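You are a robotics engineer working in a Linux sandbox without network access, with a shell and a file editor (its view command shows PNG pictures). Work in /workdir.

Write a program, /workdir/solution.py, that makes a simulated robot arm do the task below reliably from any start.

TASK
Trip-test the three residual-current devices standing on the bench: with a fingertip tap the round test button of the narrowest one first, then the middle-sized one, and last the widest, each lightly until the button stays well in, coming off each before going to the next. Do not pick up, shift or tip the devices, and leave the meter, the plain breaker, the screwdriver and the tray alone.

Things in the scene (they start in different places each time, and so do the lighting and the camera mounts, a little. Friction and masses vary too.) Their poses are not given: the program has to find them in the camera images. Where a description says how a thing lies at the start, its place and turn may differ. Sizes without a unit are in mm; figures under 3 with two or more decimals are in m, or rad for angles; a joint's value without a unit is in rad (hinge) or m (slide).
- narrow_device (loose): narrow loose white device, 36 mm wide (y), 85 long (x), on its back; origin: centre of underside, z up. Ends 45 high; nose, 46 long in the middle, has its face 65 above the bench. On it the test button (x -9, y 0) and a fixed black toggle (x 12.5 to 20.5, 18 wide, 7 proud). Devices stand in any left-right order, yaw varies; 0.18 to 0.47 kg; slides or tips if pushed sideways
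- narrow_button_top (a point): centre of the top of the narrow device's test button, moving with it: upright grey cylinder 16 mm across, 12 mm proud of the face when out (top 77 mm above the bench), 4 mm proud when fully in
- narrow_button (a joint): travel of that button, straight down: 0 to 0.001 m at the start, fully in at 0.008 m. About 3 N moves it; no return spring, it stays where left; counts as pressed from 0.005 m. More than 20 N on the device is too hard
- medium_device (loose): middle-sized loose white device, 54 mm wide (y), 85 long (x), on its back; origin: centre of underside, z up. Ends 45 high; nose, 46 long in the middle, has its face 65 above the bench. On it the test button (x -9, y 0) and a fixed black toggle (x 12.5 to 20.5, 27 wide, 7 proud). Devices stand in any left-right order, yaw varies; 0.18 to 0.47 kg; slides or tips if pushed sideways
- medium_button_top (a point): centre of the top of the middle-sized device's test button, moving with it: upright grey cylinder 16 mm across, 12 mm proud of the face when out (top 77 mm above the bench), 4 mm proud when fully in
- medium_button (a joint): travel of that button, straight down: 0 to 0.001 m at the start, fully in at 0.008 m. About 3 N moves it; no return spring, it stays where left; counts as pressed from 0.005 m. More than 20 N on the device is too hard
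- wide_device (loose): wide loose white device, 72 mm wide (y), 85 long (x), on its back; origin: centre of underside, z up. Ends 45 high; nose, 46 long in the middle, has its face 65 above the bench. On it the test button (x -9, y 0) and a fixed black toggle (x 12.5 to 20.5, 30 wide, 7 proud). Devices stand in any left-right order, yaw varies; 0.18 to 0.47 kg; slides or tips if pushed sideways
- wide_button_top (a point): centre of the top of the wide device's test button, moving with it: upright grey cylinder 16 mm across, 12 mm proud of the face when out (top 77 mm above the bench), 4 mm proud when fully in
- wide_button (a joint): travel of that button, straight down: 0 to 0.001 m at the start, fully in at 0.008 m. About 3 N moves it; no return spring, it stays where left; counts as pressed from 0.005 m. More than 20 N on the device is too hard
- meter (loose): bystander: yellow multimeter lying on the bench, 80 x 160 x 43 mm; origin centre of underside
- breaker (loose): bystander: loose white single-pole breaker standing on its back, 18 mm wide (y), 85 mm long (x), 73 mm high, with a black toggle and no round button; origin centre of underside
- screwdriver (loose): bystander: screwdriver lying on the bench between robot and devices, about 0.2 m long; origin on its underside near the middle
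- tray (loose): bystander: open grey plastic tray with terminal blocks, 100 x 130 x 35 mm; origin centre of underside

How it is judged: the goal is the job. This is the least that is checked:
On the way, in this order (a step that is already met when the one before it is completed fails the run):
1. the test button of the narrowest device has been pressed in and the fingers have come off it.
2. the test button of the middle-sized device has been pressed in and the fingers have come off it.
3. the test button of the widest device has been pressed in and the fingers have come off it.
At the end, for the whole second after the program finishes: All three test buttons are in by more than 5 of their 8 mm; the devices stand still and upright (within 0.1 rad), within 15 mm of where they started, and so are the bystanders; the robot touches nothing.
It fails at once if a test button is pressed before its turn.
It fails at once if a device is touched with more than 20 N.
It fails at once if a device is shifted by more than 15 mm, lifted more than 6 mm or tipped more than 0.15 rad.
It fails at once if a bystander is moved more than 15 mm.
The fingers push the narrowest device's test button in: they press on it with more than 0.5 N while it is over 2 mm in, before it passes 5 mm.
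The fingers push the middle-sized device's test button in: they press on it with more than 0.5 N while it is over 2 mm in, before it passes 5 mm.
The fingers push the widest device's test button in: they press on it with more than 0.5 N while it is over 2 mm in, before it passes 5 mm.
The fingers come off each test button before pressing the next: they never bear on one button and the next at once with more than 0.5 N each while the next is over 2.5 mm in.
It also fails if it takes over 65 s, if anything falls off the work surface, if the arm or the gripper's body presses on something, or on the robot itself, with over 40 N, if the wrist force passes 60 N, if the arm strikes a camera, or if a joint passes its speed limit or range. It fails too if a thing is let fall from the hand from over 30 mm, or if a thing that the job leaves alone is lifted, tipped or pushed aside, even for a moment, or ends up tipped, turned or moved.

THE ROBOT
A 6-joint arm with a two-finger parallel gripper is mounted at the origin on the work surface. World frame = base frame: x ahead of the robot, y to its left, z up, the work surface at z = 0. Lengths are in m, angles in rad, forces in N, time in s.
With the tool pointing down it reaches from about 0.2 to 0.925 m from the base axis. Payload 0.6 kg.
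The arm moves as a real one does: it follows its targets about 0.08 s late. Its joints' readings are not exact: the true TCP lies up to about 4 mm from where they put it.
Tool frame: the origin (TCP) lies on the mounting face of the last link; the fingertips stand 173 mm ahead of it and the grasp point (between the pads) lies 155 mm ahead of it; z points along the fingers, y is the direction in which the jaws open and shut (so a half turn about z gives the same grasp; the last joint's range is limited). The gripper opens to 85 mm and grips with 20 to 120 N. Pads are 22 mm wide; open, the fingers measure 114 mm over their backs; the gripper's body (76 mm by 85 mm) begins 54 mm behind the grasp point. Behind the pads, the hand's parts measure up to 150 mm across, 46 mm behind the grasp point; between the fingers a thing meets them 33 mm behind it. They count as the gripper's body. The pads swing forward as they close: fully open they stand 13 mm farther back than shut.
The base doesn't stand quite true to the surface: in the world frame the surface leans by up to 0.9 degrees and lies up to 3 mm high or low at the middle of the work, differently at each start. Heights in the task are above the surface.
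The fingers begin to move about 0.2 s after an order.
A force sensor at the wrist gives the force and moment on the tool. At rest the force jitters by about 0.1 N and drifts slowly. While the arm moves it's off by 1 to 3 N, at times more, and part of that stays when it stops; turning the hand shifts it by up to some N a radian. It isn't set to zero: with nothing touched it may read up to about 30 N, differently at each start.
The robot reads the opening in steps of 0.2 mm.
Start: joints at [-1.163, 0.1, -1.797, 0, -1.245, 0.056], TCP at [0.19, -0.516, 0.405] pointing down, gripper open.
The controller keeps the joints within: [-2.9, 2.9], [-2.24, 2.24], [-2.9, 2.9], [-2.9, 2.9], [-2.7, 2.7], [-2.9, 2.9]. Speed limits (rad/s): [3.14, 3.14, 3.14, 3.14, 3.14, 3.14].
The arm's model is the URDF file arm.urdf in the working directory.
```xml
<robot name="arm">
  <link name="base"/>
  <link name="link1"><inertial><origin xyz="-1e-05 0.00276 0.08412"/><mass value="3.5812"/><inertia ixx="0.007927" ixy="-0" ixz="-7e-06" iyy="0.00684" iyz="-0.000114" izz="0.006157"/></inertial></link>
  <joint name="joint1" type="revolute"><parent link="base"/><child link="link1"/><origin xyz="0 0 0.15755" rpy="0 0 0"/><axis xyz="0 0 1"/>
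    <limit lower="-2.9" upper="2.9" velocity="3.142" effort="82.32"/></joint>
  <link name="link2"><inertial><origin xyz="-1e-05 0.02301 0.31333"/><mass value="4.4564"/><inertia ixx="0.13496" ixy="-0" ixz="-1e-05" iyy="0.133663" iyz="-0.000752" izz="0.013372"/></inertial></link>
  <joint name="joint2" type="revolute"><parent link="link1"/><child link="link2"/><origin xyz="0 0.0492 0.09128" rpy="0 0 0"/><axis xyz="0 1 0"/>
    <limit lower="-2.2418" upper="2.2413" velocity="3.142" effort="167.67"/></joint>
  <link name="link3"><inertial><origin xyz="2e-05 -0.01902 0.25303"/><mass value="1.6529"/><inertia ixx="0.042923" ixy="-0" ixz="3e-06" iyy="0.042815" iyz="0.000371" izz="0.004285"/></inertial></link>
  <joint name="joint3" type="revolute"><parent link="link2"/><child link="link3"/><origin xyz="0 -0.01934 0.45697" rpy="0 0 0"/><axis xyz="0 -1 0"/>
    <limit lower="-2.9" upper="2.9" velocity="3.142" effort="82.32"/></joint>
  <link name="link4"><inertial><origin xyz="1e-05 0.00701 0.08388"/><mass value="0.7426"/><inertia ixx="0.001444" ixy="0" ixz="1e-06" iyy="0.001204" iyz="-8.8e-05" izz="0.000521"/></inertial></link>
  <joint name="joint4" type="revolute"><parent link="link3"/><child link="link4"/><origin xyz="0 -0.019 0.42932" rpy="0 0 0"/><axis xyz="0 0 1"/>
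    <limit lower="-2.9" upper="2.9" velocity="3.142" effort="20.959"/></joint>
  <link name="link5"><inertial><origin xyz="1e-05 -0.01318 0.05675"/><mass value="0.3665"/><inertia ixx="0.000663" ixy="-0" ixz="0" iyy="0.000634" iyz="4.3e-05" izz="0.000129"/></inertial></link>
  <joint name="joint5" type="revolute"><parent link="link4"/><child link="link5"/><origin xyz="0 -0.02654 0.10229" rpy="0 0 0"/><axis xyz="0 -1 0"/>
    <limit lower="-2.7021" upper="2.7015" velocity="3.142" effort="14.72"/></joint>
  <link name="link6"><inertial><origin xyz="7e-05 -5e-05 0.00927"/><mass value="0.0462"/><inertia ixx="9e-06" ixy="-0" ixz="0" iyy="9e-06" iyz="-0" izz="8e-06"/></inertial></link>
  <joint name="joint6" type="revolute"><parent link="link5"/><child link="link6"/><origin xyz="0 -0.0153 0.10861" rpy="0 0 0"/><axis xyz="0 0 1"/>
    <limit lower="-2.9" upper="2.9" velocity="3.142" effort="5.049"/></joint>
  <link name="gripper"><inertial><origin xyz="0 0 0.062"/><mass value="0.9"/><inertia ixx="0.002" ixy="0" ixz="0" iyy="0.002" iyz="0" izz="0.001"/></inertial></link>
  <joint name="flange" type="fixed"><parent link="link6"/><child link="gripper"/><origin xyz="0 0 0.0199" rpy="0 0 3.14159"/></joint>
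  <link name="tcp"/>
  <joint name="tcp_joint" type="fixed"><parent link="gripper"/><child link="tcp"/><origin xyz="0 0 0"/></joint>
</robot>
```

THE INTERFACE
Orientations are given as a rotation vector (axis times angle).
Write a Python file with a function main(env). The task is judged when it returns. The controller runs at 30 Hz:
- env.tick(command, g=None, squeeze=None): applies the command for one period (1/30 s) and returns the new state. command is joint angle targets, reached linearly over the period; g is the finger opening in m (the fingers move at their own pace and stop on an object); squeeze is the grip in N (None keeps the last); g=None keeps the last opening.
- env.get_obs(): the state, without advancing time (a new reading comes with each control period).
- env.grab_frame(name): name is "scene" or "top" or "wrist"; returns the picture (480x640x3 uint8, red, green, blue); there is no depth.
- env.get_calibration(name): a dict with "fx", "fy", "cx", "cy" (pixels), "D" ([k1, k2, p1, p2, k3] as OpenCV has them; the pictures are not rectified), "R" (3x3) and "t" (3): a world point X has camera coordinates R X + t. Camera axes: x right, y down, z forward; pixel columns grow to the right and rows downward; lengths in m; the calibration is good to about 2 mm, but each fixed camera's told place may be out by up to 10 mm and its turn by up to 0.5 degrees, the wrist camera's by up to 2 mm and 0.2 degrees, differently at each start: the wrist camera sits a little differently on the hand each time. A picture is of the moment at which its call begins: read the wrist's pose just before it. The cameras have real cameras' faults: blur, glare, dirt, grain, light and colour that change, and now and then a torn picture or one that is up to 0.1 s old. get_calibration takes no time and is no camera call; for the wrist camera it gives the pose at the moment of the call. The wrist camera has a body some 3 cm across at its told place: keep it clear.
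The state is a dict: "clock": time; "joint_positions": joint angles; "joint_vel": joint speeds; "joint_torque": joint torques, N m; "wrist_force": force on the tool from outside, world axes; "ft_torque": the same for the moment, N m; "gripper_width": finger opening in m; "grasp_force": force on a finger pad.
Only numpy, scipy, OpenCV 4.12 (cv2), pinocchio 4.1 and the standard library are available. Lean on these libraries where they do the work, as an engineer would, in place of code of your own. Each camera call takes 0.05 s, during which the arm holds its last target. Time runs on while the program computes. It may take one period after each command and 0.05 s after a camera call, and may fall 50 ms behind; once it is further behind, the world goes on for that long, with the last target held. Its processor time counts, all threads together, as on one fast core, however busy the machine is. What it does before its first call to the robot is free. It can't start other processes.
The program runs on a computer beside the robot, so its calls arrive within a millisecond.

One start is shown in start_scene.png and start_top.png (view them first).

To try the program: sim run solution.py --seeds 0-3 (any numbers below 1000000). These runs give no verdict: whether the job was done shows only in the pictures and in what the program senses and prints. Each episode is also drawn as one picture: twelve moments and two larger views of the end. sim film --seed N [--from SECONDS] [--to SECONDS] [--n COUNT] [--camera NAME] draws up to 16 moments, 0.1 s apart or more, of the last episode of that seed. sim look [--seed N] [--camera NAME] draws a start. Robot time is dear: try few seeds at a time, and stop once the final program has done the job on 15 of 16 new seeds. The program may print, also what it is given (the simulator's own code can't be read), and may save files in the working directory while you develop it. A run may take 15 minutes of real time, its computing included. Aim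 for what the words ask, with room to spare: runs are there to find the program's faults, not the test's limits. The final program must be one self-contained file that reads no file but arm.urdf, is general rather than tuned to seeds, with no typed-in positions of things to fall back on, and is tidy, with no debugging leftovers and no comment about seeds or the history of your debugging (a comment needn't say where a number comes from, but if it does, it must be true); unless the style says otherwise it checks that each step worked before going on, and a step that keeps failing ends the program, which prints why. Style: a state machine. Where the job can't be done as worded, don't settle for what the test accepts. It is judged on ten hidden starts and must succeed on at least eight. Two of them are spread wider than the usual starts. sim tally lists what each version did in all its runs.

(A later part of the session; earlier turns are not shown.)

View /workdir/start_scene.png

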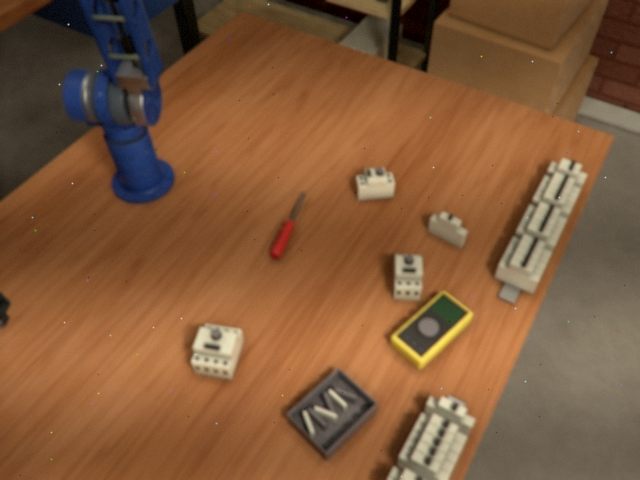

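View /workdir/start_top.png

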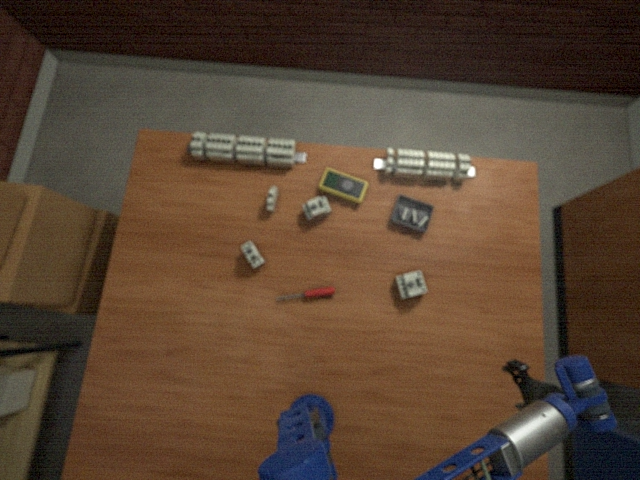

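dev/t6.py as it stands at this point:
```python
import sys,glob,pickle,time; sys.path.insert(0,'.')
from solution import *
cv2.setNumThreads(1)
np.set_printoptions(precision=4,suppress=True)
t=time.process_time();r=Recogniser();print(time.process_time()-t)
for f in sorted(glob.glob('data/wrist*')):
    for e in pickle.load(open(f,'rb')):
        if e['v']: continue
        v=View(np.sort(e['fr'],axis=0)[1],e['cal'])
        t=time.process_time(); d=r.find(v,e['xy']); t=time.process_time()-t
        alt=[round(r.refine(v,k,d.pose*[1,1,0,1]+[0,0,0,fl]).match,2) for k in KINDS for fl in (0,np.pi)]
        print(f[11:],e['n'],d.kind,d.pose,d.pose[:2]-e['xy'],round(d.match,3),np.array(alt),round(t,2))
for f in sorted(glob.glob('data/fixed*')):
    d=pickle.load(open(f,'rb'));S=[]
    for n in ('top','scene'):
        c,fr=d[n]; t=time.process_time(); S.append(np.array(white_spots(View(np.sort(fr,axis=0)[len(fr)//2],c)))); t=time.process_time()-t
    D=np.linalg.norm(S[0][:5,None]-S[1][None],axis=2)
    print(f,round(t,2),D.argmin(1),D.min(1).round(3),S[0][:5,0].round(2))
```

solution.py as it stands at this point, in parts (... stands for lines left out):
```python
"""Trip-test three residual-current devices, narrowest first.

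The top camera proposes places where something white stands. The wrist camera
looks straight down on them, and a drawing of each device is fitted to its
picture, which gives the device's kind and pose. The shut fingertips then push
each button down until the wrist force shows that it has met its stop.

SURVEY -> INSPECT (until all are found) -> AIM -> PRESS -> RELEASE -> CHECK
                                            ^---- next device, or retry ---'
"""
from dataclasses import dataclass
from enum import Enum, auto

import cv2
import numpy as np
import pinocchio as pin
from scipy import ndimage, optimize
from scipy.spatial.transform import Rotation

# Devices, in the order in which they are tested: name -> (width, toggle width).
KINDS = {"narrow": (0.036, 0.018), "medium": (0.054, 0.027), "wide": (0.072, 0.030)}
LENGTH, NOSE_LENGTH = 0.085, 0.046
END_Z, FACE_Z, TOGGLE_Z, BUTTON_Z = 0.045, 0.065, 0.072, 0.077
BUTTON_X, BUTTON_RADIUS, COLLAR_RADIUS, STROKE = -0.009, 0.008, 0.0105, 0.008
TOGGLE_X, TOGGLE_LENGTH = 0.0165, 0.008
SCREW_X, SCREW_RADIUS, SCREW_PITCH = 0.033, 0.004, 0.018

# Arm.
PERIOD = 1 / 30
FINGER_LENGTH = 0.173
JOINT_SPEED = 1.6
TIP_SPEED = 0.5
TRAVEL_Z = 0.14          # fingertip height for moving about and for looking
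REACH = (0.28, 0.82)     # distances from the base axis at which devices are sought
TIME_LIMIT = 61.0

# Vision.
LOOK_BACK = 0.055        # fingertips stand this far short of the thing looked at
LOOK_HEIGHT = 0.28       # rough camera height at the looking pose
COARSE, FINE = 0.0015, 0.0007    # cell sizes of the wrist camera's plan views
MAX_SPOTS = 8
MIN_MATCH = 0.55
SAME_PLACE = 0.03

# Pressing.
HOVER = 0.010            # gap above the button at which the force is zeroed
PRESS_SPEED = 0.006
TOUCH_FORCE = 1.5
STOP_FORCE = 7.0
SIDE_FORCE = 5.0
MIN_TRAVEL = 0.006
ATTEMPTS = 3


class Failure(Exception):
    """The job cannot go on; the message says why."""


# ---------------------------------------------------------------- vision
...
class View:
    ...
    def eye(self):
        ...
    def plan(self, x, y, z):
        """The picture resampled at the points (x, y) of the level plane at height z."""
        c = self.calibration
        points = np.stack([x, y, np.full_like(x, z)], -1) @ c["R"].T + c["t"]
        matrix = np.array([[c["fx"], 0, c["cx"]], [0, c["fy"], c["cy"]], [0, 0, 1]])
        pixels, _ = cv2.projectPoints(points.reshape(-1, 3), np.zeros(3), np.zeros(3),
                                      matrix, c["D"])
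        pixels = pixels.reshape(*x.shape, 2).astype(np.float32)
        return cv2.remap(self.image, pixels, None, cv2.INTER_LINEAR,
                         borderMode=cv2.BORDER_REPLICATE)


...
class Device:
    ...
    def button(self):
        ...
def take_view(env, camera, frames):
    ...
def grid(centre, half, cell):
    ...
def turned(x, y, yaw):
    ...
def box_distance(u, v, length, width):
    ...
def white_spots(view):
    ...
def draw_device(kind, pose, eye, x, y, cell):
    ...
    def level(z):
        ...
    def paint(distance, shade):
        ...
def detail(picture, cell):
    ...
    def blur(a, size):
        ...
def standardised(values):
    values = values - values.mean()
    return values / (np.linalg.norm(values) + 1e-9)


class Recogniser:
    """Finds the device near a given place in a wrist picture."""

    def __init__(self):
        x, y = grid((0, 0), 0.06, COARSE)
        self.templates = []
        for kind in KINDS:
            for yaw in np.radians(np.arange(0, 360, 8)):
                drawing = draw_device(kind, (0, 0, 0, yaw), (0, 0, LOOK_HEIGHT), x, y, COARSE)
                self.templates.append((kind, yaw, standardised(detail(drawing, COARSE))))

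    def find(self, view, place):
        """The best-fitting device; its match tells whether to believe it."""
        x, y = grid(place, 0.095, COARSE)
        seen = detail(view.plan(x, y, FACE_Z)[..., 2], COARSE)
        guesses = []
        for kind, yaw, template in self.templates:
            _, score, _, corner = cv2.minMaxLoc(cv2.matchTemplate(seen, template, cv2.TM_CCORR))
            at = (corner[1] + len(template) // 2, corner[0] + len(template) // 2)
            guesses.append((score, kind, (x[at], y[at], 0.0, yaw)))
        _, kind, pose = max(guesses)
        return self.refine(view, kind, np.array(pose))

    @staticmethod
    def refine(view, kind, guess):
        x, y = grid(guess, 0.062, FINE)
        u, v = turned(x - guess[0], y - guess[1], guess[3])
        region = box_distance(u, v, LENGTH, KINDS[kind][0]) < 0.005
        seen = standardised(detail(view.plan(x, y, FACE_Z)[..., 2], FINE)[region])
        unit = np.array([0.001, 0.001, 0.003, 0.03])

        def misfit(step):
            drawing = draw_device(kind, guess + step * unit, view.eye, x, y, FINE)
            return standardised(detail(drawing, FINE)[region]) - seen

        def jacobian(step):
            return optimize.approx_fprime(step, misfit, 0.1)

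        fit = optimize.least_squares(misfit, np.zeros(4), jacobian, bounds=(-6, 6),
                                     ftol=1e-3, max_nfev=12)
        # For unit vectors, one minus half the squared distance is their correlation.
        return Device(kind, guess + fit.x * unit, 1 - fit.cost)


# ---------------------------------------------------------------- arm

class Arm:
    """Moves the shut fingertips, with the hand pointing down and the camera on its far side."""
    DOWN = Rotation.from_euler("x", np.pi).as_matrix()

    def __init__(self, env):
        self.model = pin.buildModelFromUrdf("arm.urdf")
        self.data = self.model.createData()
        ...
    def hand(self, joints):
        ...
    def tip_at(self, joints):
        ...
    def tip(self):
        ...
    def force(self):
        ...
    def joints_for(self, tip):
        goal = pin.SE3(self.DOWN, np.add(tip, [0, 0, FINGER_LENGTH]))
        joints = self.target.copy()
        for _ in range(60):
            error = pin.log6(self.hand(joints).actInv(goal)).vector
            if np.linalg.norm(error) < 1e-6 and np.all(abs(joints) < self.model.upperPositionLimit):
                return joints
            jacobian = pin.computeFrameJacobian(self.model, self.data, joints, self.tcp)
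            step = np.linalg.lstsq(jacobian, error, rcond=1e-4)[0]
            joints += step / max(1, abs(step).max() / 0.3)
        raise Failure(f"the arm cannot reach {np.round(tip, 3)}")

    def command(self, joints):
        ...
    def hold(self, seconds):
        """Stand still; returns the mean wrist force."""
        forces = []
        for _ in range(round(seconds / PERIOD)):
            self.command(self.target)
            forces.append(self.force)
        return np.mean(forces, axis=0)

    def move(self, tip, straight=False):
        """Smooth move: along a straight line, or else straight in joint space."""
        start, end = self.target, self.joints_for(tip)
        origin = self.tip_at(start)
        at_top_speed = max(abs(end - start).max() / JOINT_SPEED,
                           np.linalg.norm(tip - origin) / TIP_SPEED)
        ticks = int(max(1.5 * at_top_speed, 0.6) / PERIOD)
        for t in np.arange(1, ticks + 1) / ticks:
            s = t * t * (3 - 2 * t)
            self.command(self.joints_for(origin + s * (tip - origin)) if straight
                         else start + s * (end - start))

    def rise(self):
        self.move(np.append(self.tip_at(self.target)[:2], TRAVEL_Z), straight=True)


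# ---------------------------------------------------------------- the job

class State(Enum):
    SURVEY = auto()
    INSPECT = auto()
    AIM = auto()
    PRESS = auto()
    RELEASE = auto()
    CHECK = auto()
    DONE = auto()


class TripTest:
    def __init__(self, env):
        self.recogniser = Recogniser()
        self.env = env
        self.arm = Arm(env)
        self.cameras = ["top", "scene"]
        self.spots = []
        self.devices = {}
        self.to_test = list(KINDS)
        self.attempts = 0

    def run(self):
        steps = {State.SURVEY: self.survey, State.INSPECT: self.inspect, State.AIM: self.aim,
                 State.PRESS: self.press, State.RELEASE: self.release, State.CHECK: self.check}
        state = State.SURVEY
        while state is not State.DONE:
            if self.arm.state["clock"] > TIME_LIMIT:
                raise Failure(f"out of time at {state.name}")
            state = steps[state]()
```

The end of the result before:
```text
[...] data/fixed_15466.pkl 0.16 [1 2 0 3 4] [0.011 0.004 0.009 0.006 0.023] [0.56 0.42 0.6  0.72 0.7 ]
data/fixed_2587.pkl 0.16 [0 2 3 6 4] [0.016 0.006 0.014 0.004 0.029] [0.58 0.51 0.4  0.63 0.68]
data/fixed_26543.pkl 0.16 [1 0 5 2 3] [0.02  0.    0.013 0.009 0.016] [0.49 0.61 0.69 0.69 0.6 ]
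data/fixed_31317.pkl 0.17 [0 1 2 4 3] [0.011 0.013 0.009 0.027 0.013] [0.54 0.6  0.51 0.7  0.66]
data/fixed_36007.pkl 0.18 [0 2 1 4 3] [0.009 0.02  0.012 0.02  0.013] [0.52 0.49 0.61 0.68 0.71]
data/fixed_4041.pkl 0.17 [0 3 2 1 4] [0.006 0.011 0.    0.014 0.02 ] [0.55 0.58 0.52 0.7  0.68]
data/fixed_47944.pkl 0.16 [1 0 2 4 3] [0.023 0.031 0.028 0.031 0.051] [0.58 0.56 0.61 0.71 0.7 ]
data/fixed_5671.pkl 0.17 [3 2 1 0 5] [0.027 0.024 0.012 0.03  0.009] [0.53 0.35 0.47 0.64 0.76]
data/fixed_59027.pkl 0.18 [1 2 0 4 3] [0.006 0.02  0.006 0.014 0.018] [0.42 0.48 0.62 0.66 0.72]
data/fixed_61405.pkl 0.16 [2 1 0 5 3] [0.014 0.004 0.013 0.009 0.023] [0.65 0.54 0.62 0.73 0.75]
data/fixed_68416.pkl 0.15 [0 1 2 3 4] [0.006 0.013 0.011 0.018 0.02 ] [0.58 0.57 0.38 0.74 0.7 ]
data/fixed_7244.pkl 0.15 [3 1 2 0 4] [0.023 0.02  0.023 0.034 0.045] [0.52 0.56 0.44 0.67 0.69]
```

```bash
cd /workdir; cat > dev/edit.py <<'E'
s=open('solution.py').read()
def rep(a,b):
    global s
    assert s.count(a)==1,a
    s=s.replace(a,b)
def between(a,b,new):
    global s
    i=s.index(a); j=s.index(b,i) if b else len(s)
    s=s[:i]+new+s[j:]
between("        points = np.stack([x, y, np.full","        return cv2.remap",'''        rotation = c["R"]
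        # Homography from a cell's (column, row, 1) to camera coordinates.
        cells = np.column_stack([rotation[:, 1] * (y[0, 1] - y[0, 0]),
                                 rotation[:, 0] * (x[1, 0] - x[0, 0]),
                                 rotation @ [x[0, 0], y[0, 0], z] + c["t"]])
        matrix = np.array([[c["fx"], 0, c["cx"]], [0, c["fy"], c["cy"]], [0, 0, 1]])
        pixels, _ = cv2.initUndistortRectifyMap(matrix, np.asarray(c["D"]), np.linalg.inv(cells),
                                                np.eye(3), x.shape[::-1], cv2.CV_32FC2)
''')
rep("resampled at the points (x, y) of the level plane","resampled on the grid (x, y) of the level plane")
rep('''        guesses = []
''','''        guesses = {kind: [] for kind in KINDS}
''')
between("            guesses.append((score","    @staticmethod",'''            guesses[kind].append((score, x[at], y[at], 0.0, yaw))
        # The outline is the same after a half turn, so both ways round are fitted.
        fits = [self.refine(view, kind, np.add(max(guesses[kind])[1:], [0, 0, 0, turn]))
                for kind in KINDS for turn in (0, np.pi)]
        return max(fits, key=lambda device: device.match)

''')
rep("max_nfev=12","max_nfev=8")
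rep("from scipy import ndimage, optimize","from scipy import interpolate, ndimage, optimize")
rep("REACH = (0.28, 0.82) ","REACH = (0.27, 0.85) ")
rep("MAX_SPOTS = 8\nMIN_MATCH = 0.55\nSAME_PLACE = 0.03","SIDESTEPS = (0.0, 0.03, -0.03)   # a look that is repeated is taken from a new place\nMAX_SPOTS = 6\nMIN_MATCH = 0.68\nSAME_PLACE = 0.04")
rep("HOVER = 0.010 ","HOVER = 0.012 ")
rep("ATTEMPTS = 3\n","OVERTRAVEL = 0.006       # how far past its expected stop a button is followed\n")
rep('''    DOWN = Rotation.from_euler("x", np.pi).as_matrix()
''','')
rep("with the hand pointing down and the camera on its far side","with the hand pointing down and its camera outermost")
rep('''        goal = pin.SE3(self.DOWN, np.add(tip, [0, 0, FINGER_LENGTH]))
        joints = self.target.copy()
''','''        down = Rotation.from_euler("xz", [np.pi, np.arctan2(tip[1], tip[0])]).as_matrix()
        goal = pin.SE3(down, np.add(tip, [0, 0, FINGER_LENGTH]))
        joints = self.target.copy()
''')
between("    def move(self","# ---------------------------------------------------------------- the job",'''    def move(self, tip):
        """Smooth move, with radius, bearing and height changing in proportion."""
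        ends = [(np.hypot(x, y), np.arctan2(y, x), z) for x, y, z in (self.tip_at(self.target), tip)]
        points = np.array([(r * np.cos(a), r * np.sin(a), z) for r, a, z in np.linspace(*ends, 7)])
        knots = np.linspace(0, 1, len(points))
        path = interpolate.CubicSpline(knots, [self.target, *map(self.joints_for, points[1:])])
        at_top_speed = max(abs(path(knots, 1)).max() / JOINT_SPEED,
                           np.linalg.norm(np.diff(points, axis=0), axis=1).sum() / TIP_SPEED)
        ticks = int(max(1.5 * at_top_speed, 0.7) / PERIOD)
        for t in np.arange(1, ticks + 1) / ticks:
            self.command(path(t * t * (3 - 2 * t)))


''')
between("class TripTest:",None,'''class TripTest:
    def __init__(self, env):
        self.recogniser = Recogniser()
        self.env = env
        self.arm = Arm(env)
        self.looks = []              # (place, sidestep) still to be inspected
        self.devices = {}
        self.to_test = list(KINDS)
        self.attempt = 0             # failed attempts on the present device
        self.touch_z = None          # fingertip height at which its button was first felt
        self.stop_z = None           # and at which the button would go no farther

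    def run(self):
        steps = {State.SURVEY: self.survey, State.INSPECT: self.inspect, State.AIM: self.aim,
                 State.PRESS: self.press, State.RELEASE: self.release, State.CHECK: self.check}
        state = State.SURVEY
        while state is not State.DONE:
            if self.arm.state["clock"] > TIME_LIMIT:
                raise Failure(f"out of time at {state.name}")
            state = steps[state]()

    @property
    def device(self):
        return self.devices[self.to_test[0]]

    def look_at(self, place, sidestep):
        """The device that the wrist camera sees at a place, or None."""
        outward = place / np.linalg.norm(place)
        sideways = np.array([-outward[1], outward[0]])
        self.arm.move(np.append(place - LOOK_BACK * outward + sidestep * sideways, TRAVEL_Z))
        self.arm.hold(0.4)
        device = self.recogniser.find(take_view(self.env, "wrist", 3), place)
        return device if device.match > MIN_MATCH else None

    def retry(self, reason):
        self.attempt += 1
        message = f"{self.to_test[0]} device, attempt {self.attempt}: {reason}"
        if self.attempt == len(SIDESTEPS):
            raise Failure(message)
        print(message)
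        return State.AIM

    def survey(self):
        places = []
        for camera in ("top", "scene"):
            for spot in white_spots(take_view(self.env, camera, 5)):
                if all(np.linalg.norm(spot - place) > SAME_PLACE for place in places):
                    places.append(spot)
        self.looks = [(place, sidestep) for sidestep in SIDESTEPS for place in places]
        return State.INSPECT

    def inspect(self):
        missing = [kind for kind in KINDS if kind not in self.devices]
        if not missing:
            return State.AIM
        if not self.looks:
            raise Failure(f"no {' or '.join(missing)} device found; nothing was pressed")
        device = self.look_at(*self.looks.pop(0))
        if device and device.kind in missing:
            self.devices[device.kind] = device
            self.looks = [(place, sidestep) for place, sidestep in self.looks
                          if np.linalg.norm(place - device.pose[:2]) > SAME_PLACE]
        return State.INSPECT

    def aim(self):
        """Confirm the device and its button with a second, centred look."""
        known = self.device
        seen = self.look_at(known.pose[:2], SIDESTEPS[self.attempt])
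        if seen is None or seen.kind != known.kind:
            return self.retry("not recognised again")
        self.devices[seen.kind] = seen
        if np.linalg.norm((seen.button - known.button)[:2]) > BUTTON_RADIUS / 2:
            return self.retry("two looks disagree on where the button is")
        return State.PRESS

    def press(self):
        """Creep down on the button until the force rises at its stop."""
        arm, button = self.arm, self.device.button
        arm.move(np.append(button[:2], TRAVEL_Z))
        arm.move(button + [0, 0, HOVER])
        arm.hold(0.3)
        zero = arm.hold(0.3)
        self.stop_z = touch_z = None
        for height in np.arange(HOVER, -STROKE - OVERTRAVEL, -PRESS_SPEED * PERIOD):
            arm.command(arm.joints_for(button + [0, 0, height]))
            force = arm.force - zero
            if force[2] < TOUCH_FORCE:
                touch_z = None
            elif touch_z is None:
                touch_z = arm.tip[2]
            if force[2] > STOP_FORCE:
                self.stop_z = arm.tip[2]
                break
            if np.linalg.norm(force[:2]) > SIDE_FORCE:
                break
        if self.touch_z is None:
            self.touch_z = touch_z
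        return State.RELEASE

    def release(self):
        self.arm.move(np.append(self.device.button[:2], TRAVEL_Z))
        return State.CHECK

    def check(self):
        if self.stop_z is None:
            return self.retry("the button's stop was not felt")
        travel = self.touch_z - self.stop_z
        if travel < MIN_TRAVEL:
            return self.retry(f"the button went in by only {travel * 1000:.1f} mm")
        print(f"{self.to_test.pop(0)} device: button pressed in by {travel * 1000:.1f} mm")
        self.attempt, self.touch_z = 0, None
        return State.AIM if self.to_test else State.DONE


def main(env):
    cv2.setNumThreads(1)
    try:
        TripTest(env).run()
    except Failure as failure:
        print(f"Stopped: {failure}")
''')
open('solution.py','w').write(s)
E
python3 dev/edit.py; OMP_NUM_THREADS=1 python3 dev/t6.py | head -21
cat > dev/wrap.py <<'E'

import pickle
_main=main
def main(env):
    log=dict(ticks=[],views=[],dev=[]); cur=[None]
    key=int(abs(env.get_calibration("top")["t"][0])*1e6); print("key",key)
    oc=Arm.command
    def command(s,j):
        oc(s,j); log['ticks'].append((s.state['clock'],cur[0],*s.tip_at(j),*s.tip,*s.force,*s.state['ft_torque']))
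    Arm.command=command
    of=Recogniser.find
    def find(s,v,p):
        d=of(s,v,p); log['views'].append((v.image,v.calibration,p,d.kind,d.pose,d.match)); print(' look',d.kind,np.round(d.pose,4),round(d.match,2)); return d
    Recogniser.find=find
    op=TripTest.press
    def press(s):
        cur[0]=len(log['dev']); r=op(s); log['dev'].append((s.device.kind,s.device.button,s.touch_z,s.stop_z))
        return r
    TripTest.press=press
    orl=TripTest.release
    def release(s):
        r=orl(s); cur[0]=None; return r
    TripTest.release=release
    try: _main(env)
    finally: pickle.dump(log,open(f"/workdir/data/run_{key}.pkl","wb"))
E
cat solution.py dev/wrap.py > probe.py; sim run probe.py --seeds 0,1
cat > dev/plot.py <<'E'
import sys,pickle,numpy as np,cv2
rows=[]
for k in sys.argv[1:]:
    L=pickle.load(open(f'data/run_{k}.pkl','rb')); row=[]
    for i,(kind,b,tz,sz) in enumerate(L['dev'][:3]):
        T=np.array([t for t in L['ticks'] if t[1]==i],float); T=T[T[:,4]<b[2]+.0125]
        f=T[:,8:11]-T[10:18,8:11].mean(0); z=(b[2]-T[:,7])*1000
        im=np.full((340,600,3),255,np.uint8); P=lambda z,f:np.c_[(z+13)*20,290-f*18].astype(np.int32)
        for g in range(-12,17,2): cv2.line(im,*P(np.array([g,g]),np.array([-3,17])).tolist(),(220,)*3 if g else (0,0,0))
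        for g in range(-2,17,2): cv2.line(im,*P(np.array([-13,17]),np.array([g,g])).tolist(),(220,)*3 if g else (0,0,0))
        for c,col in enumerate([(0,0,255),(0,160,0),(255,0,0)]): cv2.polylines(im,[P(z,f[:,c])],False,col)
        cv2.putText(im,f"{k} {kind} peak {f[:,2].max():.1f}",(5,20),0,.6,(0,0,0)); row.append(im)
        print(k,kind,'touch',round((b[2]-tz)*1e3,1),'stop',round((b[2]-sz)*1e3,1),'peak',f[:,2].max().round(1),'side',np.hypot(f[:,0],f[:,1]).max().round(1),'xyerr',(np.abs(T[20:,5:7]-b[:2]).max(0)*1e3).round(1))
    rows.append(np.hstack(row))
cv2.imwrite('m1.png',np.vstack(rows))
E
python3 dev/plot.py 26543 47944
```

View /workdir/m1.png

```text
0.062605248
26543.pkl 0 wide [ 0.489  -0.1999  0.0024  4.7629] [-0.001  -0.0039] 0.944 [0.63 0.41 0.36 0.14 0.94 0.74] 0.65
26543.pkl 1 medium [ 0.6088 -0.0113  0.0045  5.7106] [-0.0012 -0.0033] 0.943 [0.37 0.14 0.94 0.7  0.31 0.1 ] 0.81
26543.pkl 2 narrow [0.6924 0.2532 0.0015 3.5095] [-0.0016 -0.0108] 0.3 [0.31 0.31 0.07 0.06 0.05 0.03] 0.84
26543.pkl 3 wide [ 0.6931 -0.2381  0.0051  4.4735] [ 0.0031 -0.0101] 0.323 [0.19 0.15 0.27 0.24 0.32 0.3 ] 0.84
26543.pkl 4 narrow [0.6081 0.1647 0.0067 6.5043] [0.0021 0.0007] 0.935 [0.94 0.72 0.28 0.09 0.46 0.28] 0.8
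59027.pkl 0 wide [ 0.4247 -0.1625 -0.0012  6.1001] [-0.0013  0.0015] 0.885 [0.57 0.38 0.34 0.15 0.89 0.71] 0.84
59027.pkl 1 medium [0.4797 0.1179 0.0025 6.7865] [0.0017 0.0019] 0.867 [0.31 0.17 0.87 0.68 0.26 0.1 ] 0.8
59027.pkl 2 narrow [0.6239 0.2312 0.0065 1.2935] [0.0019 0.0032] 0.868 [0.87 0.7  0.24 0.1  0.4  0.27] 0.76
59027.pkl 3 narrow [ 0.6508 -0.2434  0.0066  1.5449] [-0.0072 -0.0154] 0.269 [0.26 0.2  0.23 0.14 0.22 0.14] 0.85
59027.pkl 4 medium [0.7251 0.2382 0.0048 6.344 ] [0.0031 0.0142] 0.309 [0.19 0.18 0.32 0.32 0.12 0.11] 0.8
68416.pkl 0 narrow [ 0.5795 -0.1881 -0.0011  1.8349] [-0.0065 -0.0081] 0.834 [0.84 0.65 0.23 0.08 0.42 0.27] 0.82
68416.pkl 1 medium [0.5639 0.0618 0.0004 4.9887] [-0.0101 -0.0062] 0.864 [0.34 0.15 0.86 0.65 0.28 0.1 ] 0.84
68416.pkl 2 wide [0.376  0.2598 0.0014 5.9135] [-0.01   -0.0042] 0.913 [0.6  0.4  0.35 0.14 0.91 0.73] 0.84
68416.pkl 3 medium [0.7554 0.1788 0.0013 3.232 ] [ 0.0094 -0.0212] 0.262 [0.1  0.1  0.26 0.22 0.05 0.01] 0.84
68416.pkl 4 wide [ 0.7196 -0.2702  0.0036  4.4929] [ 0.0136 -0.0142] 0.29 [0.2  0.16 0.24 0.22 0.29 0.28] 0.87
7244.pkl 0 medium [0.5247 0.3168 0.0002 3.9168] [0.0067 0.0128] 0.918 [0.35 0.15 0.92 0.69 0.29 0.08] 0.67
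7244.pkl 1 wide [ 0.5627 -0.0071  0.0006  1.345 ] [0.0007 0.0089] 0.915 [0.61 0.42 0.36 0.16 0.92 0.73] 0.76
7244.pkl 2 narrow [ 0.4475 -0.1782  0.0014  5.0391] [0.0015 0.0058] 0.916 [0.92 0.72 0.27 0.09 0.45 0.28] 0.68
7244.pkl 3 narrow [ 0.6781  0.1638 -0.0021  3.1087] [ 0.0081 -0.0002] 0.314 [0.32 0.31 0.07 0.06 0.04 0.03] 0.76
7244.pkl 4 narrow [ 0.7028 -0.22    0.0006  4.5932] [0.0128 0.008 ] 0.354 [0.35 0.32 0.08 0.05 0.09 0.06] 0.74
seed 0: ran (37.54 s, 5.74 s of it while the program computed)
  peaks (forces smoothed over 0.04 s; joint_speed as a share of its limit): {'wrist_N': 8.14, 'joint_speed': 0.31}
  printed:
    key 26543
     look wide [ 4.8920e-01 -1.9980e-01  2.4000e-03  4.7618e+00] 0.94
     look medium [ 6.0880e-01 -1.1300e-02  4.2000e-03  5.7102e+00] 0.95
     look narrow [ 6.8700e-01  2.6850e-01 -1.3000e-03  3.5008e+00] 0.29
     look narrow [ 6.8280e-01 -2.5910e-01 -4.5000e-03  9.1698e+00] 0.34
     look narrow [0.6082 0.1635 0.0064 0.221 ] 0.95
     look narrow [0.6082 0.1636 0.0065 0.2211] 0.94
    narrow device: button pressed in by 8.0 mm
     look medium [ 6.0880e-01 -1.1400e-02  4.3000e-03  5.7103e+00] 0.95
    medium device: button pressed in by 7.3 mm
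     look wide [ 4.8920e-01 -1.9990e-01  2.4000e-03  4.7616e+00] 0.93
    wide device: button pressed in by 7.9 mm
seed 1: ran (34.05 s, 4.12 s of it while the program computed)
  peaks (forces smoothed over 0.04 s; joint_speed as a share of its limit): {'wrist_N': 8.53, 'joint_speed': 0.29}
  printed:
    key 47944
     look medium [ 5.969e-01  1.701e-01  2.000e-04 -5.060e-02] 0.91
     look wide [ 5.728e-01 -2.524e-01  1.000e-03  1.931e+00] 0.89
     look narrow [6.2140e-01 1.8000e-02 5.0000e-04 5.1627e+00] 0.93
     look narrow [6.2160e-01 1.8000e-02 7.0000e-04 5.1621e+00] 0.92
    narrow device: button pressed in by 7.3 mm
     look medium [ 5.970e-01  1.703e-01  4.000e-04 -5.110e-02] 0.89
    medium device: button pressed in by 7.8 mm
     look wide [ 5.7300e-01 -2.5220e-01  8.0000e-04  1.9302e+00] 0.91
    wide device: button pressed in by 7.6 mm
seed 0 drawn, picture: /workdir/pics/film_19_0.png
seed 1 drawn, picture: /workdir/pics/film_19_1.png
2 run
26543 narrow touch -0.2 stop 7.8 peak 8.0 side 2.9 xyerr [1.9 0.7]
26543 medium touch -0.2 stop 7.1 peak 7.3 side 2.7 xyerr [1.9 0.1]
26543 wide touch -0.9 stop 7.0 peak 7.8 side 2.5 xyerr [1.9 0.5]
47944 narrow touch -0.5 stop 6.8 peak 8.1 side 3.2 xyerr [1.8 0.1]
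47944 medium touch -1.5 stop 6.3 peak 7.2 side 2.6 xyerr [1.7 0.5]
47944 wide touch -1.5 stop 6.1 peak 7.6 side 3.3 xyerr [1.6 0.6]
```

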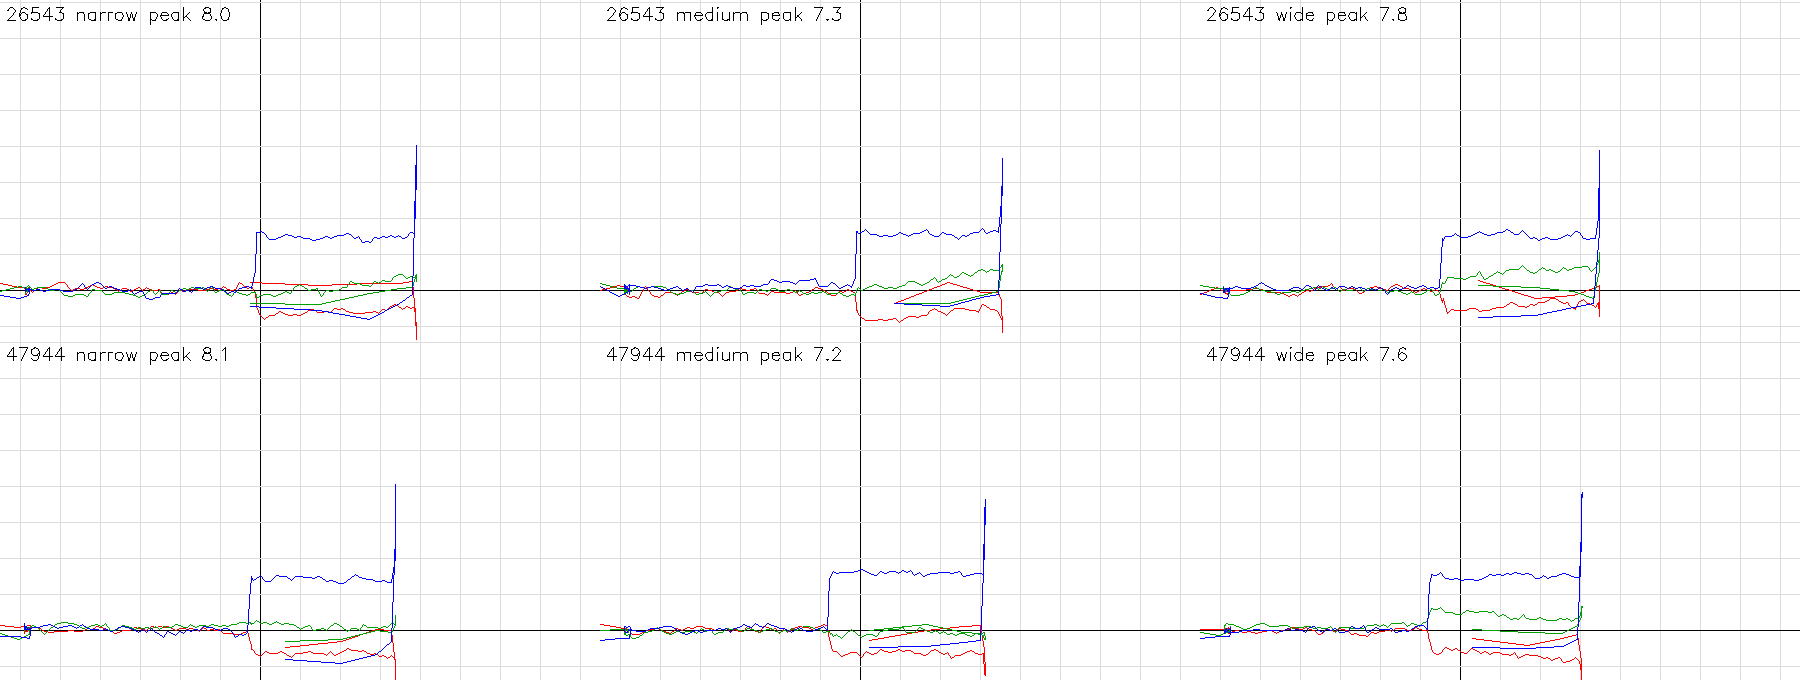

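```bash
cd /workdir; python3 -c "
import pickle,numpy as np
np.set_printoptions(precision=2,suppress=True,linewidth=150)
L=pickle.load(open('data/run_26543.pkl','rb'));b=L['dev'][0][1]
T=np.array([t for t in L['ticks'] if t[1]==0],float)
A=np.c_[T[:,0],(T[:,2:5]-b)*1e3,(T[:,5:8]-b)*1e3,T[:,8:11]-T[55,8:11]]
print(A[30:-35:5]);print(A[-35:-10])
"; sim film --seed 0 --from 18 --to 24 --n 12 --camera wrist
```

View /workdir/pics/film_19_0.png

```text
[[15.4  -0.   -0.   35.84  0.38  0.1  43.38  0.16 -0.38  0.69]
 [15.57 -0.   -0.   20.82 -0.19 -0.07 26.9   0.48 -0.58 -0.05]
 [15.73  0.    0.   12.29 -0.37 -0.14 14.4   0.88  0.04 -0.03]
 [15.9  -0.   -0.   12.   -0.26 -0.1  11.55  0.14 -0.05  0.06]
 [16.07 -0.   -0.   12.   -0.21 -0.08 11.55  0.06 -0.16 -0.04]
 [16.23 -0.   -0.   12.   -0.2  -0.08 11.55  0.    0.    0.  ]
 [16.4  -0.   -0.   12.   -0.18 -0.07 11.66 -0.21 -0.17  0.06]
 [16.57 -0.   -0.   11.    0.15 -0.02 11.71  0.05  0.03  0.02]
 [16.73 -0.   -0.   10.    0.62  0.1  11.57  0.05  0.18  0.12]
 [16.9  -0.   -0.    9.    0.36  0.01 10.09  0.47 -0.09  0.07]
 [17.07 -0.   -0.    8.    0.13 -0.06  8.64  0.17 -0.45  0.08]
 [17.23 -0.   -0.    7.    0.06 -0.08  7.49  0.15 -0.36  0.2 ]
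 [17.4  -0.   -0.    6.    0.05 -0.09  6.46 -0.04 -0.32  0.05]
 [17.57 -0.   -0.    5.    0.03 -0.09  5.44 -0.03 -0.05 -0.47]
 [17.73 -0.   -0.    4.    0.04 -0.1   4.45 -0.13 -0.15 -0.19]
 [17.9  -0.   -0.    3.    0.03 -0.1   3.44  0.03  0.06 -0.12]
 [18.07 -0.   -0.    2.    0.03 -0.07  2.45  0.11  0.11  0.21]
 [18.23 -0.   -0.    1.    0.02 -0.06  1.44 -0.01 -0.45 -0.05]
 [18.4  -0.   -0.    0.    0.01 -0.04  0.43  0.23 -0.22  0.1 ]
 [18.57 -0.   -0.   -1.    0.06 -0.03 -0.03 -1.37 -0.39  3.27]
 [18.73 -0.   -0.   -2.    0.06 -0.04 -1.26 -1.32 -0.17  3.13]
 [18.9  -0.   -0.   -3.    0.06 -0.03 -2.44 -1.11 -0.15  2.91]
 [19.07 -0.   -0.   -4.    0.06 -0.02 -3.51 -1.25 -0.16  2.87]
 [19.23 -0.   -0.   -5.    0.06 -0.02 -4.53 -1.25  0.37  3.14]
 [19.4  -0.   -0.   -6.    0.06 -0.01 -5.54 -1.21  0.09  2.68]]
[[19.43 -0.   -0.   -6.2   0.07 -0.01 -5.73 -1.17  0.4   2.95]
 [19.47 -0.   -0.   -6.4   0.07 -0.01 -5.93 -1.28  0.29  2.9 ]
 [19.5  -0.   -0.   -6.6   0.07 -0.01 -6.13 -1.06  0.41  2.99]
 [19.53 -0.   -0.   -6.8   0.06 -0.01 -6.34 -1.1   0.39  2.94]
 [19.57 -0.   -0.   -7.    0.07 -0.01 -6.53 -0.87  0.36  3.06]
 [19.6  -0.   -0.   -7.2   0.08 -0.01 -6.73 -0.78  0.65  2.94]
 [19.63 -0.   -0.   -7.4   0.07 -0.01 -6.94 -0.92  0.79  3.06]
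 [19.67 -0.   -0.   -7.6   0.07 -0.01 -7.14 -1.03  0.78  2.9 ]
 [19.7  -0.   -0.   -7.8   0.07 -0.01 -7.34 -0.88  0.56  2.92]
 [19.73 -0.   -0.   -8.    0.07 -0.   -7.53 -0.99  0.64  3.22]
 [19.77 -0.   -0.   -8.2   0.07 -0.01 -7.74 -0.87  0.6   3.18]
 [19.8  -0.   -0.   -8.4   0.09  0.01 -7.8  -2.01  0.75  6.37]
 [19.83 -0.   -0.   -8.6   0.08 -0.   -7.82 -2.08  0.63  6.95]
 [19.87 -0.   -0.   -8.8   0.1   0.01 -7.81 -2.32  0.39  7.41]
 [19.9  -0.   -0.   -8.37  0.1   0.01 -7.82 -2.76  0.53  8.06]
 [19.93 -0.   -0.   -7.14  0.1   0.01 -7.82 -2.66  0.61  7.95]
 [19.97 -0.   -0.   -5.18  0.08 -0.   -7.8  -1.29  0.62  6.01]
 [20.   -0.   -0.   -2.59 -0.06 -0.08 -7.64  0.52  0.03 -0.22]
 [20.03 -0.   -0.    0.54 -0.57 -0.24 -6.98  0.37  0.   -0.7 ]
 [20.07 -0.   -0.    4.15 -1.33 -0.49 -5.48  0.36 -0.26 -1.6 ]
 [20.1  -0.   -0.    8.13 -1.83 -0.65 -2.96  0.29 -0.88 -1.13]
 [20.13 -0.   -0.   12.41 -1.91 -0.68  0.47  0.44 -0.85 -0.89]
 [20.17 -0.   -0.   16.9  -1.65 -0.59  4.63  0.2  -0.98 -0.49]
 [20.2  -0.   -0.   21.52 -1.27 -0.47  9.31 -0.09 -0.49 -0.07]
 [20.23 -0.   -0.   26.18 -0.87 -0.34 14.31 -0.66 -0.41 -0.71]]
picture: /workdir/pics/part_0_0.png
```

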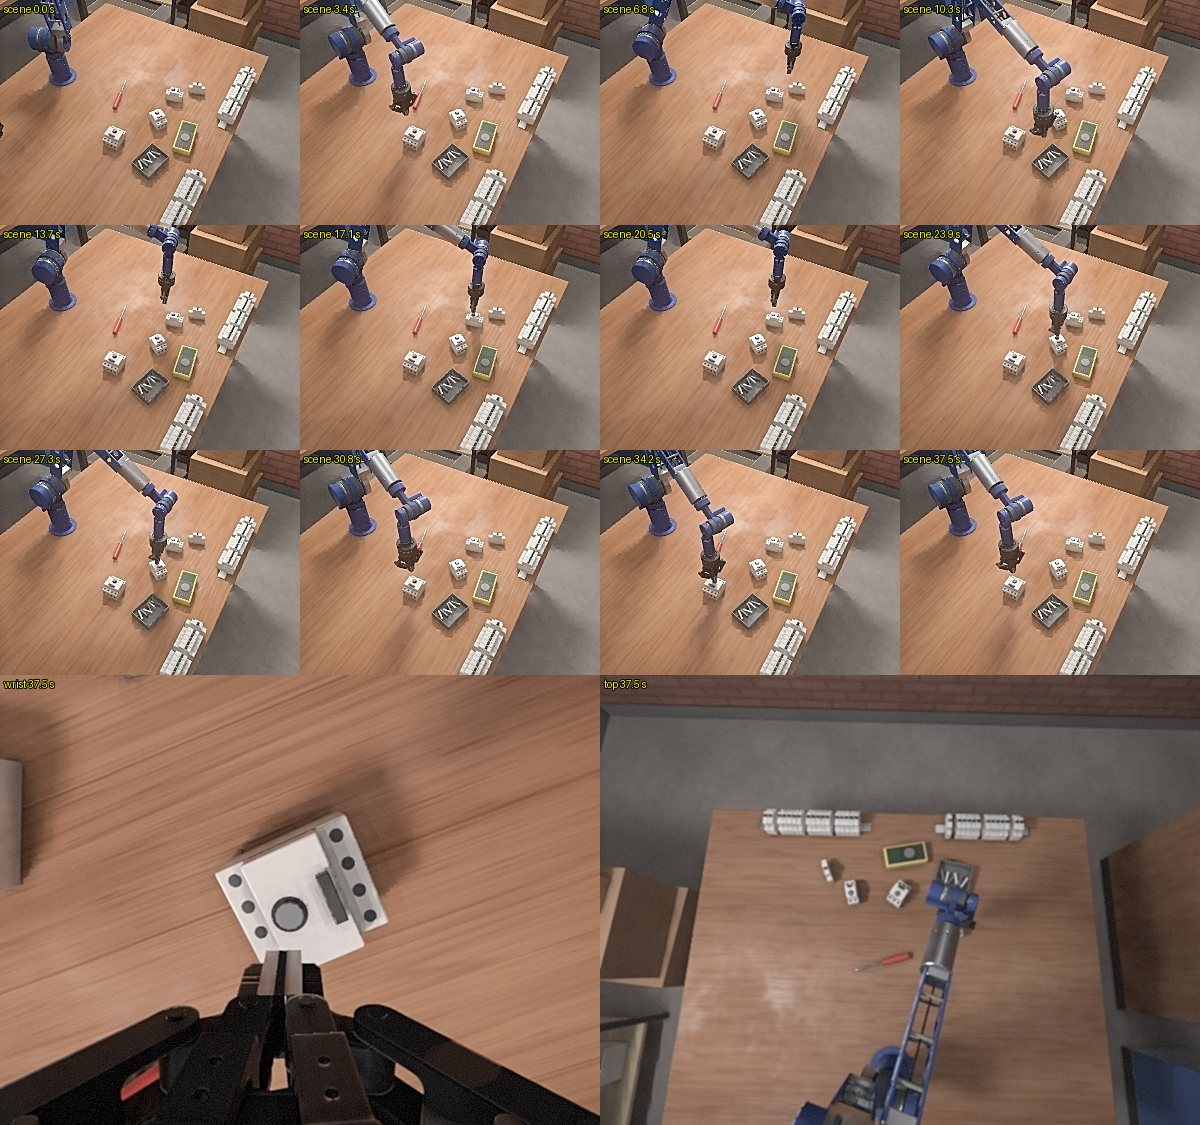

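View /workdir/pics/part_0_0.png

```bash
cd /workdir; cat > dev/t7.py <<'E'
import sys,glob,pickle; sys.path.insert(0,'.')
from solution import *
from multiprocessing import Pool
cv2.setNumThreads(1); r=Recogniser()
E=[e for f in sorted(glob.glob('data/wrist*')) for e in pickle.load(open(f,'rb')) if not e['v']]
def job(i):
    e=E[i]; rng=np.random.default_rng(i); im=e['fr'][0]; d0=r.find(View(im,e['cal']),e['xy']); out=[]
    if d0.match<.7: return out
    f=im.astype(np.float32); Y,X=np.mgrid[:480,:640]
    a=.85*np.exp(-(((X-320-rng.normal()*25)**2+(Y-175-rng.normal()*25)**2)/35**2)**2)[...,None]
    V=dict(blur=cv2.GaussianBlur(f,(0,0),3),dark=f*.25+rng.normal(0,10,f.shape),over=f*1.8,dirt=f*(1-a)+a*110,veil=f*.3+175+rng.normal(0,3,f.shape))
    C=[(k,v,e['xy']) for k,v in V.items()]+[(f'off{o}',f,d0.pose[:2]+o*np.array([np.cos(t),np.sin(t)])) for o in (.03,.045,.06) for t in rng.uniform(0,7,2)]
    for k,v,p in C:
        d=r.find(View(v.clip(0,255).astype(np.uint8),e['cal']),p)
        out.append((k,d.kind==d0.kind and np.linalg.norm((d.button-d0.button)[:2])<.002,d.match,(d.button-d0.button)[2]*1e3))
    return out
R=sum(Pool(4).map(job,range(len(E))),[])
for k in dict.fromkeys(x[0] for x in R):
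    print(k,'ok',np.sort([x[2] for x in R if x[0]==k and x[1]]).round(2),'dz',np.round(max([abs(x[3]) for x in R if x[0]==k and x[1]]+[0]),1),'BAD',np.sort([x[2] for x in R if x[0]==k and not x[1]]).round(2))
E
OMP_NUM_THREADS=1 python3 dev/t7.py
```

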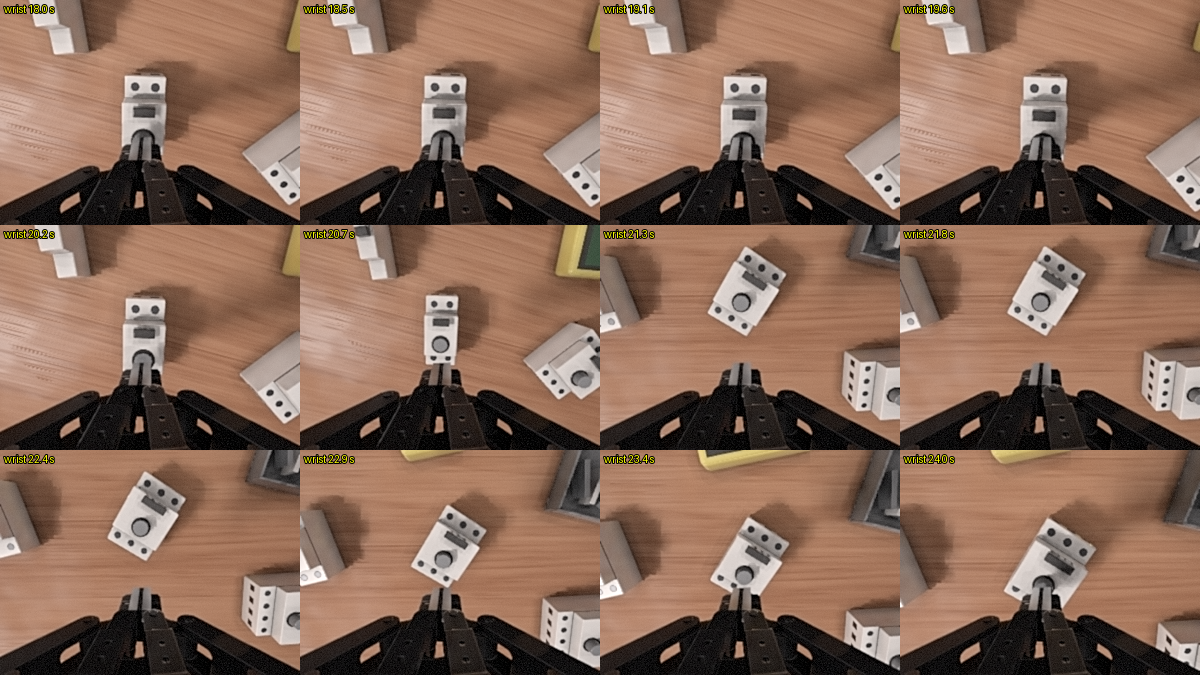

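```text
blur ok [0.8  0.8  0.81 0.82 0.83 0.83 0.84 0.84 0.85 0.87 0.87 0.87] dz 2.2 BAD []
dark ok [0.68 0.71 0.76 0.78 0.79 0.81 0.81 0.83 0.83 0.85 0.88 0.89] dz 1.4 BAD []
over ok [0.75 0.84 0.85 0.87 0.87 0.89 0.9  0.92 0.93 0.93 0.94 0.95] dz 3.4 BAD []
dirt ok [0.83 0.84 0.84 0.84 0.85 0.87 0.88 0.89 0.9  0.9  0.92 0.92] dz 0.5 BAD []
veil ok [0.82 0.85 0.86 0.86 0.88 0.9  0.91 0.91 0.91 0.93 0.94 0.94] dz 0.1 BAD []
off0.03 ok [0.83 0.83 0.86 0.86 0.86 0.87 0.87 0.87 0.88 0.88 0.91 0.91 0.91 0.91
 0.91 0.92 0.92 0.92 0.94 0.94 0.94 0.94 0.95 0.95] dz 0.2 BAD []
off0.045 ok [0.62 0.77 0.86 0.86 0.87 0.91 0.91 0.92 0.93 0.94] dz 3.1 BAD [0.29 0.29 0.29 0.3  0.31 0.32 0.32 0.41 0.56 0.58 0.62 0.62 0.63 0.65]
off0.06 ok [] dz 0 BAD [0.09 0.15 0.16 0.19 0.2  0.22 0.22 0.22 0.23 0.23 0.24 0.24 0.24 0.25
 0.27 0.28 0.29 0.29 0.3  0.31 0.31 0.42 0.44 0.58]
```

```bash
cd /workdir; cat > dev/edit2.py <<'E'
exec(open('dev/edit.py').read().split('between("        points')[0])
rep("STOP_FORCE = 7.0","STOP_FORCE = 6.0")
rep("MIN_TRAVEL = 0.006\n","MIN_TRAVEL = 0.006\nMAX_SHIFT = 0.010\n")
rep('''            if self.arm.state["clock"] > TIME_LIMIT:''','''            if self.arm.state["clock"] > TIME_LIMIT and state is not State.RELEASE:''')
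rep("TIME_LIMIT = 61.0","TIME_LIMIT = 62.0")
rep('''        print(message)
        return State.AIM
''','''        print(message)
        return State.INSPECT
''')
rep('''SURVEY -> INSPECT (until all are found) -> AIM -> PRESS -> RELEASE -> CHECK
                                            ^---- next device, or retry ---'
''','''States: SURVEY -> INSPECT (until all three are found), then for each device
AIM -> PRESS -> RELEASE -> CHECK. A step that fails is tried again from INSPECT;
the third failure on one device ends the program.
''')
rep('''    def look_at(self, place, sidestep):
        """The device that the wrist camera sees at a place, or None."""
''','''    def look_at(self, place, sidestep):
        """Bring the wrist camera over a place and take a picture."""
''')
rep('''        device = self.recogniser.find(take_view(self.env, "wrist", 3), place)
        return device if device.match > MIN_MATCH else None
''','''        return take_view(self.env, "wrist", 3)
''')
rep('''        device = self.look_at(*self.looks.pop(0))
        if device and device.kind in missing:
            self.devices[device.kind] = device
            self.looks = [(place, sidestep) for place, sidestep in self.looks
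                          if np.linalg.norm(place - device.pose[:2]) > SAME_PLACE]
''','''        place, sidestep = self.looks.pop(0)
        device = self.recogniser.find(self.look_at(place, sidestep), place)
        if device.match > MIN_MATCH and device.kind in missing:
            self.devices[device.kind] = device
            self.looks = [look for look in self.looks
                          if np.linalg.norm(look[0] - device.pose[:2]) > SAME_PLACE]
''')
rep('''        seen = self.look_at(known.pose[:2], SIDESTEPS[self.attempt])
        if seen is None or seen.kind != known.kind:
            return self.retry("not recognised again")
        self.devices[seen.kind] = seen
''','''        place = known.pose[:2]
        seen = self.recogniser.find(self.look_at(place, SIDESTEPS[self.attempt]), place)
        if seen.match < MIN_MATCH:
            return self.retry("not recognised again")
        self.devices[seen.kind] = seen
        if seen.kind != known.kind:
            del self.devices[known.kind]
            return self.retry(f"it is the {seen.kind} device")
''')
between("    def check(self):","        self.attempt, self.touch_z",'''    def check(self):
        """The button must have gone in to its stop, and the device stand where it stood."""
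        if self.stop_z is None:
            return self.retry("the button's stop was not felt")
        travel = self.touch_z - self.stop_z
        if travel < MIN_TRAVEL:
            return self.retry(f"the button went in by only {travel * 1000:.1f} mm")
        before = self.device
        view = self.look_at(before.pose[:2], SIDESTEPS[self.attempt])
        after = self.recogniser.refine(view, before.kind, before.pose)
        shift = np.linalg.norm((after.pose - before.pose)[:2])
        if after.match < MIN_MATCH_AGAIN or shift > MAX_SHIFT:
            raise Failure(f"the {before.kind} device no longer stands where it stood")
        print(f"{before.kind} device: button pushed in {travel * 1000:.1f} mm, "
              f"device shifted {shift * 1000:.1f} mm (match {before.match:.2f}, {after.match:.2f})")
        self.to_test.pop(0)
''')
rep("MIN_MATCH = 0.68\n","MIN_MATCH = 0.68         # correlation needed to recognise a device\nMIN_MATCH_AGAIN = 0.5    # and to confirm a known one in its known place\n")
rep("MAX_SHIFT = 0.010","MAX_SHIFT = 0.005")
open('solution.py','w').write(s)
E
python3 dev/edit2.py; sim run solution.py --seeds 100-103
```

```text
seed 100: ran (35.85 s, 4.27 s of it while the program computed)
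  peaks (forces smoothed over 0.04 s; joint_speed as a share of its limit): {'wrist_N': 7.58, 'joint_speed': 0.35}
  printed:
    narrow device: button pushed in 7.4 mm, device shifted 0.0 mm (match 0.92, 0.93)
    medium device: button pushed in 7.5 mm, device shifted 0.1 mm (match 0.90, 0.91)
    wide device: button pushed in 7.5 mm, device shifted 0.1 mm (match 0.90, 0.91)
seed 101: ran (39.58 s, 4.67 s of it while the program computed)
  peaks (forces smoothed over 0.04 s; joint_speed as a share of its limit): {'wrist_N': 7.55, 'joint_speed': 0.32}
  printed:
    narrow device: button pushed in 8.1 mm, device shifted 0.1 mm (match 0.92, 0.92)
    medium device: button pushed in 7.2 mm, device shifted 0.0 mm (match 0.92, 0.93)
    wide device: button pushed in 7.5 mm, device shifted 0.0 mm (match 0.89, 0.90)
seed 102: ran (39.69 s, 5.42 s of it while the program computed)
  peaks (forces smoothed over 0.04 s; joint_speed as a share of its limit): {'wrist_N': 8.92, 'joint_speed': 0.3}
  printed:
    narrow device: button pushed in 7.5 mm, device shifted 0.1 mm (match 0.93, 0.95)
    medium device: button pushed in 7.1 mm, device shifted 0.2 mm (match 0.87, 0.87)
    wide device: button pushed in 7.1 mm, device shifted 0.0 mm (match 0.86, 0.86)
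seed 103: ran (35.5 s, 4.18 s of it while the program computed)
  peaks (forces smoothed over 0.04 s; joint_speed as a share of its limit): {'wrist_N': 8.27, 'joint_speed': 0.32}
  printed:
    narrow device: button pushed in 7.1 mm, device shifted 0.0 mm (match 0.91, 0.91)
    medium device: button pushed in 7.8 mm, device shifted 0.1 mm (match 0.95, 0.95)
    wide device: button pushed in 8.0 mm, device shifted 0.0 mm (match 0.94, 0.95)
seed 100 drawn, picture: /workdir/pics/film_23_100.png
seed 101 drawn, picture: /workdir/pics/film_23_101.png
seed 102 drawn, picture: /workdir/pics/film_23_102.png
seed 103 drawn, picture: /workdir/pics/film_23_103.png
4 run
```

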